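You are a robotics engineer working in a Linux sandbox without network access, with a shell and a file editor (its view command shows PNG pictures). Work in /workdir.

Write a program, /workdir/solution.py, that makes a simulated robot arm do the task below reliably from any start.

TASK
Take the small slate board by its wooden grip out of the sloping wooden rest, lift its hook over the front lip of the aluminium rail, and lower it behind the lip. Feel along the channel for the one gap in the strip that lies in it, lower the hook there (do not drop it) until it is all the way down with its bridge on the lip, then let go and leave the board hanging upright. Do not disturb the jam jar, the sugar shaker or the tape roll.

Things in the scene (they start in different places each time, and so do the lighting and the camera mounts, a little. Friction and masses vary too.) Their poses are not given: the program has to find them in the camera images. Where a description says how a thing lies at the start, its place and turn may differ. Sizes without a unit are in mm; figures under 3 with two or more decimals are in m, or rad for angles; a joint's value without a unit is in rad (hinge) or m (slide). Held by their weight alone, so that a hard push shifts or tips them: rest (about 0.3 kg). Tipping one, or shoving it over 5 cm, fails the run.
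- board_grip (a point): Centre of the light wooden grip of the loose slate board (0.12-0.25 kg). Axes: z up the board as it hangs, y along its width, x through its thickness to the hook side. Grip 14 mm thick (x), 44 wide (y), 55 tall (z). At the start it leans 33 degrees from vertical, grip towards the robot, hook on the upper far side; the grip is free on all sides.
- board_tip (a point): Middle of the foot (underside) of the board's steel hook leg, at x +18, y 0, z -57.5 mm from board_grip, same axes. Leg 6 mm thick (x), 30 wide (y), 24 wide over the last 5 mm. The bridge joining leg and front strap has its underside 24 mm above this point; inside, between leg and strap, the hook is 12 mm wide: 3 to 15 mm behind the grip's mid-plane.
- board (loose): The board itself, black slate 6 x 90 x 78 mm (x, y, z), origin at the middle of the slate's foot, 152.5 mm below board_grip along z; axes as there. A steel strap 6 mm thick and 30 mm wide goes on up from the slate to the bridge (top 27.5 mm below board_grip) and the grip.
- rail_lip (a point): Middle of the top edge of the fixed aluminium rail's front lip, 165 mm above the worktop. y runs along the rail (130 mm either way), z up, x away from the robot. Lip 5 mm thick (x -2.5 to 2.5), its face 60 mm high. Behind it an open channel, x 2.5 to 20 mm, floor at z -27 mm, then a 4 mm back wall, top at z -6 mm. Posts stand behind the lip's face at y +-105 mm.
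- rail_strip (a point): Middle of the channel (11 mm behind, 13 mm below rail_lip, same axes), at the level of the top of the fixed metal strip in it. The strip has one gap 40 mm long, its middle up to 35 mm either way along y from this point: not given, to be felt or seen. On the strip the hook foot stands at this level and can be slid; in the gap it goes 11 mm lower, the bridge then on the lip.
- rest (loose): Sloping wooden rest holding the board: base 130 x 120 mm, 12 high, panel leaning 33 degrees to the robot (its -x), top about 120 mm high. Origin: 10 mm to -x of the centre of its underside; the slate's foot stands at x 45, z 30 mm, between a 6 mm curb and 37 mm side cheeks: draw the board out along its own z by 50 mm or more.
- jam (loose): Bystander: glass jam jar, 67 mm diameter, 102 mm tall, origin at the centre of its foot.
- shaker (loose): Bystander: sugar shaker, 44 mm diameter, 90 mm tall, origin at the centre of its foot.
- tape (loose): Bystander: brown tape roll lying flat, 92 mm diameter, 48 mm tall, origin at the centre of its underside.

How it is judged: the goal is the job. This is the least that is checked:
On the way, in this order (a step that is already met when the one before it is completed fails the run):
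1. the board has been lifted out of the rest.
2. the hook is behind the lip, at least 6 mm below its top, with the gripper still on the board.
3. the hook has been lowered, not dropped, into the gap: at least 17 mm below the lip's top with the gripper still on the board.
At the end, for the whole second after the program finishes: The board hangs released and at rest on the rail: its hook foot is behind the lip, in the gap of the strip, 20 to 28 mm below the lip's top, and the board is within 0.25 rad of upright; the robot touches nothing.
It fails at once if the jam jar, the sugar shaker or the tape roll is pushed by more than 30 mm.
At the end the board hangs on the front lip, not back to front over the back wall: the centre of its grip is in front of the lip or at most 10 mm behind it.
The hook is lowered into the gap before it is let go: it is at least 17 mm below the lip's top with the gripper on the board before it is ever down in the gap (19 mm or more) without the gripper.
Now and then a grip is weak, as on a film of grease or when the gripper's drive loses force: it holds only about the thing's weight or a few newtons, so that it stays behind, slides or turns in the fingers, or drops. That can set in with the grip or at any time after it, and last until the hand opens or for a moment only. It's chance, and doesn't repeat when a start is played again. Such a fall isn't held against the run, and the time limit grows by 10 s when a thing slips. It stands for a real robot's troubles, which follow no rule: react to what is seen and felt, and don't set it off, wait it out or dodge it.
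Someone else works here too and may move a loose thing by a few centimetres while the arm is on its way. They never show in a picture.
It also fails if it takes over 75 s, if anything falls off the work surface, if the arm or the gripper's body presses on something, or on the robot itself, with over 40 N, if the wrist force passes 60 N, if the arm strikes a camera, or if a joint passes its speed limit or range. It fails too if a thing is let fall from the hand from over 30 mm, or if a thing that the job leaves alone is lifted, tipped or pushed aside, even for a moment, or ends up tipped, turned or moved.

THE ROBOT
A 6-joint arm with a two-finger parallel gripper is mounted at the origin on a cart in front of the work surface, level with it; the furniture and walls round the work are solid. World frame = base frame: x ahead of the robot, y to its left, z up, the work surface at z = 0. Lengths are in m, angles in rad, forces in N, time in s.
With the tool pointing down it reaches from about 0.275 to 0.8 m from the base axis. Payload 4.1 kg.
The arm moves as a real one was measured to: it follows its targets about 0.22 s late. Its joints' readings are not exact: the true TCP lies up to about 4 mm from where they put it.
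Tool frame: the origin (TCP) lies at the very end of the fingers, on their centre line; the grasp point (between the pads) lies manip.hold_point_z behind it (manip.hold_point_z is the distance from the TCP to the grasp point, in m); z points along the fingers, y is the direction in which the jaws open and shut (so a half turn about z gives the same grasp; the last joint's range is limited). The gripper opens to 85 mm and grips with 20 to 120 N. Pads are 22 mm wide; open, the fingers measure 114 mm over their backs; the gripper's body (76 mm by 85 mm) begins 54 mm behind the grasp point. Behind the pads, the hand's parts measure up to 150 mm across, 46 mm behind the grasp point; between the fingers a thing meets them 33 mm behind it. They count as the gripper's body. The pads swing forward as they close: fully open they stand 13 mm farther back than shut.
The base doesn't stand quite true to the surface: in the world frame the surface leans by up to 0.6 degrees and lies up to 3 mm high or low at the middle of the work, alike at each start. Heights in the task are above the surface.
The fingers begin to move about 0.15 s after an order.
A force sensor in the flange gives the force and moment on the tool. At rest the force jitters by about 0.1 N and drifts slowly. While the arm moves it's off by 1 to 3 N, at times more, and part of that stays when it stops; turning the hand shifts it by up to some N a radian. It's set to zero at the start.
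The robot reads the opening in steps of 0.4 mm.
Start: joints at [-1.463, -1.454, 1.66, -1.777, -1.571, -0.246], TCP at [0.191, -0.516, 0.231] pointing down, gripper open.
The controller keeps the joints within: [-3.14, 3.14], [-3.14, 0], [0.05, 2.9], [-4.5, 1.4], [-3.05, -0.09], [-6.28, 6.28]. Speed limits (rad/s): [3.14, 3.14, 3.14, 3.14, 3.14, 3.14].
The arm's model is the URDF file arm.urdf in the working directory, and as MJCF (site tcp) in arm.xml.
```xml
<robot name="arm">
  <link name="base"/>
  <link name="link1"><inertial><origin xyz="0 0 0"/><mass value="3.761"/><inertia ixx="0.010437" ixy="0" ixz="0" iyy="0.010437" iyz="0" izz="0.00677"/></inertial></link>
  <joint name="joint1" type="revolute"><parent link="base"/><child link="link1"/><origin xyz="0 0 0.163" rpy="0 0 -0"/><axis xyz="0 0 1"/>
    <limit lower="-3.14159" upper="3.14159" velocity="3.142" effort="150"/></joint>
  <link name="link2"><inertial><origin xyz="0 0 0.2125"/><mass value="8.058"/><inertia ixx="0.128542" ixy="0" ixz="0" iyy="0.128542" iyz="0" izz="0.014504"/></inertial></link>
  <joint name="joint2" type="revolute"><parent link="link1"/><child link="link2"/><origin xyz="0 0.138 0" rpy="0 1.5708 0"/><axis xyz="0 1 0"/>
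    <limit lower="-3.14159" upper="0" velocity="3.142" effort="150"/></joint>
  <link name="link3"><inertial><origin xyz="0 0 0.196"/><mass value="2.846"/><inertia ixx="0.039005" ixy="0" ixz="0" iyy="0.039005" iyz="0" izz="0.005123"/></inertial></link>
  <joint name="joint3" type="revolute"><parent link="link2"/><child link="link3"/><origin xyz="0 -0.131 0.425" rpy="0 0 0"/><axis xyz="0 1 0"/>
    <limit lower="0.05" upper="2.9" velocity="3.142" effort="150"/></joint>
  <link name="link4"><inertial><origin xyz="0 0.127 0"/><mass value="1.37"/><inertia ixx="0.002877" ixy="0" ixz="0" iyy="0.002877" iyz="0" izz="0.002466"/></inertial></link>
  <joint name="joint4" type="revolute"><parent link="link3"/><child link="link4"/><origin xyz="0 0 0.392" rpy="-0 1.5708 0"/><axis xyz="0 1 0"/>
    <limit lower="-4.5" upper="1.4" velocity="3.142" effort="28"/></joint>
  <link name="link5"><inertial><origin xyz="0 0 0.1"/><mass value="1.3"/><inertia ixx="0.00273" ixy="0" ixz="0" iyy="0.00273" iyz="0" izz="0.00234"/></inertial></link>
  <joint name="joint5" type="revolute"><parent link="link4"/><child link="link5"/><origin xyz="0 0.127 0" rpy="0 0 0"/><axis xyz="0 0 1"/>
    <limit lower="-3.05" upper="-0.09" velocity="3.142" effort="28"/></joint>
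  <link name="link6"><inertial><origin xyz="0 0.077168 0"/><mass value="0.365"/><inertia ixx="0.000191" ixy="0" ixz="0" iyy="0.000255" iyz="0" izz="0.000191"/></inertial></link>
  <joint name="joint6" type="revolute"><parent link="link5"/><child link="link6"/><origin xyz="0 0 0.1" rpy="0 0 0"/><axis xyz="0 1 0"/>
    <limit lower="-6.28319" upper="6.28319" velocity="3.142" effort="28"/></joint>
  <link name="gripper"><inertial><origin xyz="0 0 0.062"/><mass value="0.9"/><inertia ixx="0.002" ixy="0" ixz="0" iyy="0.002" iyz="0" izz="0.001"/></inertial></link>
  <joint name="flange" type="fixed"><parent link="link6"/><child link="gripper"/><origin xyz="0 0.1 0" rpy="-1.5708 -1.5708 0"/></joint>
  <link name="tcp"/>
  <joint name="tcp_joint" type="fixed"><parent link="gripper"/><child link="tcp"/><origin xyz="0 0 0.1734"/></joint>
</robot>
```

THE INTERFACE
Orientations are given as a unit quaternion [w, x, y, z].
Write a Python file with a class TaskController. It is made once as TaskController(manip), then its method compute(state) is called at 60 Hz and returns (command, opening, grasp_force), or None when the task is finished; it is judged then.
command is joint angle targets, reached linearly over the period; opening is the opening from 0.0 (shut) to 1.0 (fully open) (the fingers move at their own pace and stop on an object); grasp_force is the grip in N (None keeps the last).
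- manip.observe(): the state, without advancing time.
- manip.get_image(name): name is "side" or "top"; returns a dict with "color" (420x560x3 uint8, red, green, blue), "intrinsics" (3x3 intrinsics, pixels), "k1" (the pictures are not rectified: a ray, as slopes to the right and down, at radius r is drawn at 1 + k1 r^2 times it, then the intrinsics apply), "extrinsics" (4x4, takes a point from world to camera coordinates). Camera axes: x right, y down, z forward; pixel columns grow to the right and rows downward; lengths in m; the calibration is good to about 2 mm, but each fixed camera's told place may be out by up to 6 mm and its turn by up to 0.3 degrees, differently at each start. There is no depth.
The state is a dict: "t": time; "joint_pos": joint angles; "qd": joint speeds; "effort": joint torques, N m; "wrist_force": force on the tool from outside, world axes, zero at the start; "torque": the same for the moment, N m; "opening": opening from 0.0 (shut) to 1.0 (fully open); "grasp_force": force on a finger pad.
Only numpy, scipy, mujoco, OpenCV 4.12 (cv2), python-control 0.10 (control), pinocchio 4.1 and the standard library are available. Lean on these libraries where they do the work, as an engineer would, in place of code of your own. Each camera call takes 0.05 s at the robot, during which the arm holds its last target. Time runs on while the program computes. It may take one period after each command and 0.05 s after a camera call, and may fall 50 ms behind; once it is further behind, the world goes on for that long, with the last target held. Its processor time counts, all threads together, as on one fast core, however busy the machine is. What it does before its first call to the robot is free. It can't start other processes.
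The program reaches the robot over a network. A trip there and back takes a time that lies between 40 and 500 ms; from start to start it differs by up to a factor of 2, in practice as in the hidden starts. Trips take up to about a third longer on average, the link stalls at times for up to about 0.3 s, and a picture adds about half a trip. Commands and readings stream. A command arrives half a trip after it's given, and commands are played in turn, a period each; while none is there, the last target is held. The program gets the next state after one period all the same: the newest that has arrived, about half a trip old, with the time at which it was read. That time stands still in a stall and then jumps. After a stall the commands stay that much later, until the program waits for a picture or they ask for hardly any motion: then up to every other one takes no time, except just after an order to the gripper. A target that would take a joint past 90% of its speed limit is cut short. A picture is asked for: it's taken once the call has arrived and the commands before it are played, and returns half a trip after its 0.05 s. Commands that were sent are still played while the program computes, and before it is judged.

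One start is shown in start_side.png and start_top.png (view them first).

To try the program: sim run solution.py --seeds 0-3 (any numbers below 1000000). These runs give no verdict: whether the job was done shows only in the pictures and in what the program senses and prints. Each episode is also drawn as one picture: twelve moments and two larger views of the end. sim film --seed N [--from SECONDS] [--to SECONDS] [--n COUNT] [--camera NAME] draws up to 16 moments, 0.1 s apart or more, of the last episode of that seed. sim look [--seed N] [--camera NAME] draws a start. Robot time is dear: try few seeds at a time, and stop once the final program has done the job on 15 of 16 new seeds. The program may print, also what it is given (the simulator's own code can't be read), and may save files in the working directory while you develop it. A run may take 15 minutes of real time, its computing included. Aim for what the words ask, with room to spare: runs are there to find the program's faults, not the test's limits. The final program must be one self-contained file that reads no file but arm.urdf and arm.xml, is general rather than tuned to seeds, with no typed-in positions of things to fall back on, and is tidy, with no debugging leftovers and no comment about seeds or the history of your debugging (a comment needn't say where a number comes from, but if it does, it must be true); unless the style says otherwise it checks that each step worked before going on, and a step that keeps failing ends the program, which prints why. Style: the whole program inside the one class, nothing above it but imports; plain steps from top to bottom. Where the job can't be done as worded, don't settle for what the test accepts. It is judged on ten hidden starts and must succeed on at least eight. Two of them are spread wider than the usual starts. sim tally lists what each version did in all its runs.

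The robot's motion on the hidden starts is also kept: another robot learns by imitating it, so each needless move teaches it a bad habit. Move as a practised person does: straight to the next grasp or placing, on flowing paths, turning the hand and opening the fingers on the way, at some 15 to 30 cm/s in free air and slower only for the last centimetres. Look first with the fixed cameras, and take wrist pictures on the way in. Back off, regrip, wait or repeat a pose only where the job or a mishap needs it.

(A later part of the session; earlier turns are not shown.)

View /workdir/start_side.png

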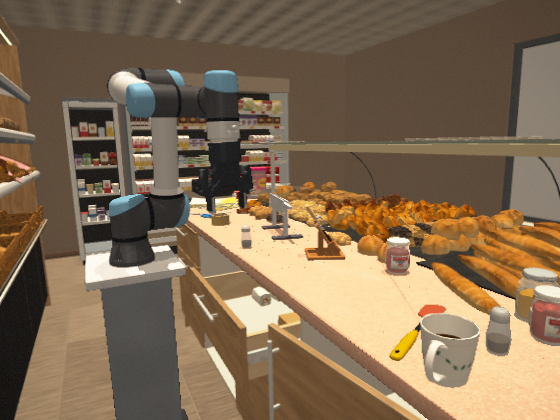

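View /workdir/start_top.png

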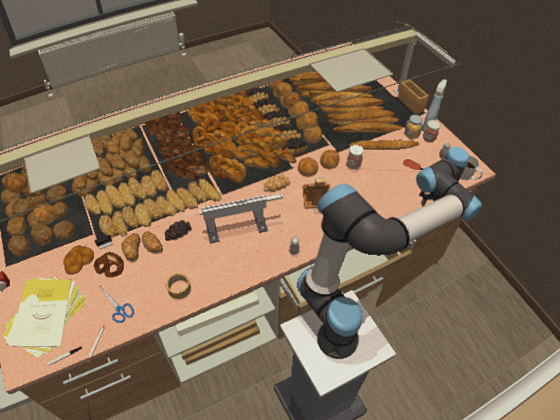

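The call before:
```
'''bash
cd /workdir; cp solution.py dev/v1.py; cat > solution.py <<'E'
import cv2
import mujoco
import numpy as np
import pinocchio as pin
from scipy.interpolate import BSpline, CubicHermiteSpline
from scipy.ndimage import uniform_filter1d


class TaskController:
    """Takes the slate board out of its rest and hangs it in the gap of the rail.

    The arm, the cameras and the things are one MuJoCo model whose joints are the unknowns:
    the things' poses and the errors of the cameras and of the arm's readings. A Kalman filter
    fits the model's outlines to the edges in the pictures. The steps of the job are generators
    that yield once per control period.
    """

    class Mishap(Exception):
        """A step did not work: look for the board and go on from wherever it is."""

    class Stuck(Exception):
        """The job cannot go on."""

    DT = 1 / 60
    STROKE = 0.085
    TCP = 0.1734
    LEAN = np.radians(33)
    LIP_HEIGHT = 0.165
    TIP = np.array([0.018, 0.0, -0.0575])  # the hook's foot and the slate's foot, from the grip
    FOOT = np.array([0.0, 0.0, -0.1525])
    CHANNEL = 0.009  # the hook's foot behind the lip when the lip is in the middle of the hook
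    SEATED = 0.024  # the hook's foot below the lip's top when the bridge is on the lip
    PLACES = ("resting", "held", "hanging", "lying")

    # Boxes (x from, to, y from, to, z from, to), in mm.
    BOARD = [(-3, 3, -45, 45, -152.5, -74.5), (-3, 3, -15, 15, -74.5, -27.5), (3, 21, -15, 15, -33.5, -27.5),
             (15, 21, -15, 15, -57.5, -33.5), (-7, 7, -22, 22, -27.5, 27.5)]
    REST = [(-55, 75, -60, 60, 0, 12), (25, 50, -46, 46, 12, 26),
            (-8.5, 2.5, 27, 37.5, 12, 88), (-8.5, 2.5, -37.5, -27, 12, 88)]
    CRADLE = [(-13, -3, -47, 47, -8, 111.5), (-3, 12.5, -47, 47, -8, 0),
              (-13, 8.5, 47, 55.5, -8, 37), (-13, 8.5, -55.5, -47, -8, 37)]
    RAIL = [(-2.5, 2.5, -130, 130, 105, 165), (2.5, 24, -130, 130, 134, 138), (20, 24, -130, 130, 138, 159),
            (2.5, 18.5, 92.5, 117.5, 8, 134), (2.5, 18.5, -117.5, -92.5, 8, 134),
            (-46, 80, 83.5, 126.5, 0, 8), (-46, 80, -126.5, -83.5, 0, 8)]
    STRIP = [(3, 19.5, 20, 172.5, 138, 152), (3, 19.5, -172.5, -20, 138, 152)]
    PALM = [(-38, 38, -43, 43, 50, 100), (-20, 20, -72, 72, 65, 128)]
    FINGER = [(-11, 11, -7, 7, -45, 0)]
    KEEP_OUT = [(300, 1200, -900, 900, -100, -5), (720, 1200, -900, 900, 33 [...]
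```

View /tmp/a.png

```text
16 survey 0.76 ['0.58', '0.38', '0.52', '0.23'] [555.6 232.9  13.7]
    hang False 0.00 lying False 0.13 [-1.6 -2.7 -1.3] rest True 0.22 [ 0.3 -0.9] 0.54 t 1.06
    hang False 0.00 lying False 0.10 [ 0.4 -8.9 13. ] rest True 0.21 [ 0.2 -0.7] 0.55 t 1.03
17 survey 0.72 ['0.58', '0.57', '0.57', '0.30'] [574.  225.1  34.4]
    hang False 0.05 lying True 0.53 [-0.7 -7.1 15.4] rest False 0.03 [0.1 1. ] 0.51 t 1.69
      the fallen board lies where the hand cannot get at it safely 0.9995603389869427
      0.24
    hang False 0.04 lying True 0.53 [-0.7 -6.6 14.8] rest False 0.06 [0.1 0.9] 0.54 t 1.43
      the fallen board lies where the hand cannot get at it safely 0.9995550352009759
      0.21
18 survey 0.63 ['0.55', '0.41', '0.63', '0.28'] [470.2 187.9  27.5]
    hang False 0.05 lying True 0.56 [-0.2  1.3  4.3] rest False 0.16 [0.2 2.3] 0.56 t 1.37
      the fallen board lies where the hand cannot get at it safely 0.9995084131729993
      0.20
    hang False 0.06 lying True 0.51 [-0.6 -7.4  6.8] rest False 0.17 [0.2 2.4] 0.51 t 1.39
      the fallen board lies where the hand cannot get at it safely 0.9997216565839124
      0.24
19 survey 0.66 ['0.53', '0.39', '0.61', '0.35'] [516.5 123.9   5.8]
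    hang False 0.11 lying False 0.21 [ 0.1 -8.4 -5.6] rest True 0.21 [ 0.5 -2.4] 0.62 t 1.00
    hang False 0.05 lying False 0.02 [ 0.  -9.9 -2.8] rest True 0.22 [ 0.8 -2.8] 0.54 t 0.91
20 survey 0.71 ['0.52', '0.41', '0.55', '0.32'] [638.4  89.3 -34.1]
    hang False 0.05 lying False 0.14 [  0.3 -29.4   8.6] rest True 0.25 [0.1 0.4] 0.58 t 1.09
    hang False 0.05 lying False 0.11 [ -0.1 -13.2  -8. ] rest True 0.27 [0.1 0.4] 0.59 t 1.13
21 survey 0.80 ['0.53', '0.45', '0.59', '0.22'] [611.9 163.  -22.3]
    hang False 0.05 lying False 0.00 [ 0.1 -5.6 -0.6] rest True 0.24 [-1.2 -0.8] 0.58 t 1.07
    hang False 0.05 lying False -0.02 [ 0.1 -3.8 -0.2] rest True 0.24 [-1.3 -0.8] 0.58 t 1.01
22 survey 0.82 ['0.55', '0.46', '0.70', '0.38'] [488.5 246.3 -11.7]
    hang False 0.07 lying True 0.39 [  1.    4.7 -10.2] rest True 0.23 [ 1.4 -2.8] 0.67 t 1.70
      the fallen board lies where the hand cannot get at it safely 0.9992259290594103
      0.29
    hang False 0.07 lying True 0.43 [ -0.    2.2 -10.7] rest True 0.23 [ 1.3 -3.1] 0.69 t 1.47
      the fallen board lies where the hand cannot get at it safely -0.9826163480262755
      0.26
23 survey 0.71 ['0.47', '0.41', '0.59', '0.14'] [492.2 165.7  -1.6]
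    hang False 0.04 lying False 0.12 [-0.6 -1.3 -0.6] rest True 0.20 [0.2 0.4] 0.59 t 1.03
    hang False 0.01 lying False 0.17 [-1.7 -5.7  3.1] rest False 0.15 [-0.5  0.5] 0.59 t 1.06
24 survey 0.86 ['0.60', '0.51', '0.66', '0.33'] [524.8 270.1 -32.3]
    hang False 0.04 lying True 0.48 [ 1.1  1.  -0.6] rest False 0.12 [0.1 4.5] 0.68 t 1.67
      the fallen board lies where the hand cannot get at it safely -0.9830947623569644
      0.53
    hang False 0.03 lying True 0.46 [1.2 3.5 0.1] rest False 0.10 [0.3 4.5] 0.68 t 1.85
      the fallen board lies where the hand cannot get at it safely -0.9836914906563391
      0.61
25 survey 0.82 ['0.60', '0.45', '0.64', '0.30'] [555.7 207.1  19.6]
    hang False 0.06 lying False 0.17 [ 0.9  4.9 -1.6] rest False 0.11 [ 0.6 -1. ] 0.60 t 1.19
    hang False 0.01 lying False 0.13 [  0.2 -14.2   7.9] rest False 0.18 [0.8 0. ] 0.64 t 1.18
26 survey 0.75 ['0.57', '0.45', '0.63', '0.42'] [464.3  33.4   1. ]
    hang False 0.05 lying False 0.10 [-0.5 13.2 -7.7] rest True 0.35 [ 0.2 -1.2] 0.63 t 1.09
    hang False 0.06 lying False 0.18 [  0.3 -46.4 -12.5] rest True 0.36 [ 0.3 -1.2] 0.63 t 1.14
27 survey 0.78 ['0.51', '0.47', '0.67', '0.36'] [421.8 299.3  27.9]
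    hang False 0.16 lying True 0.31 [   3.7 -114.9  -10.8] rest False 0.07 [ 0.  -0.3] 0.67 t 1.95
      the fallen board lies where the hand cannot get at it safely -0.9535511984481855
      0.44
    hang False 0.13 lying False 0.22 [ 0.7 -2.8 17.4] rest False 0.08 [-0.1  0.1] 0.70 t 1.05
```

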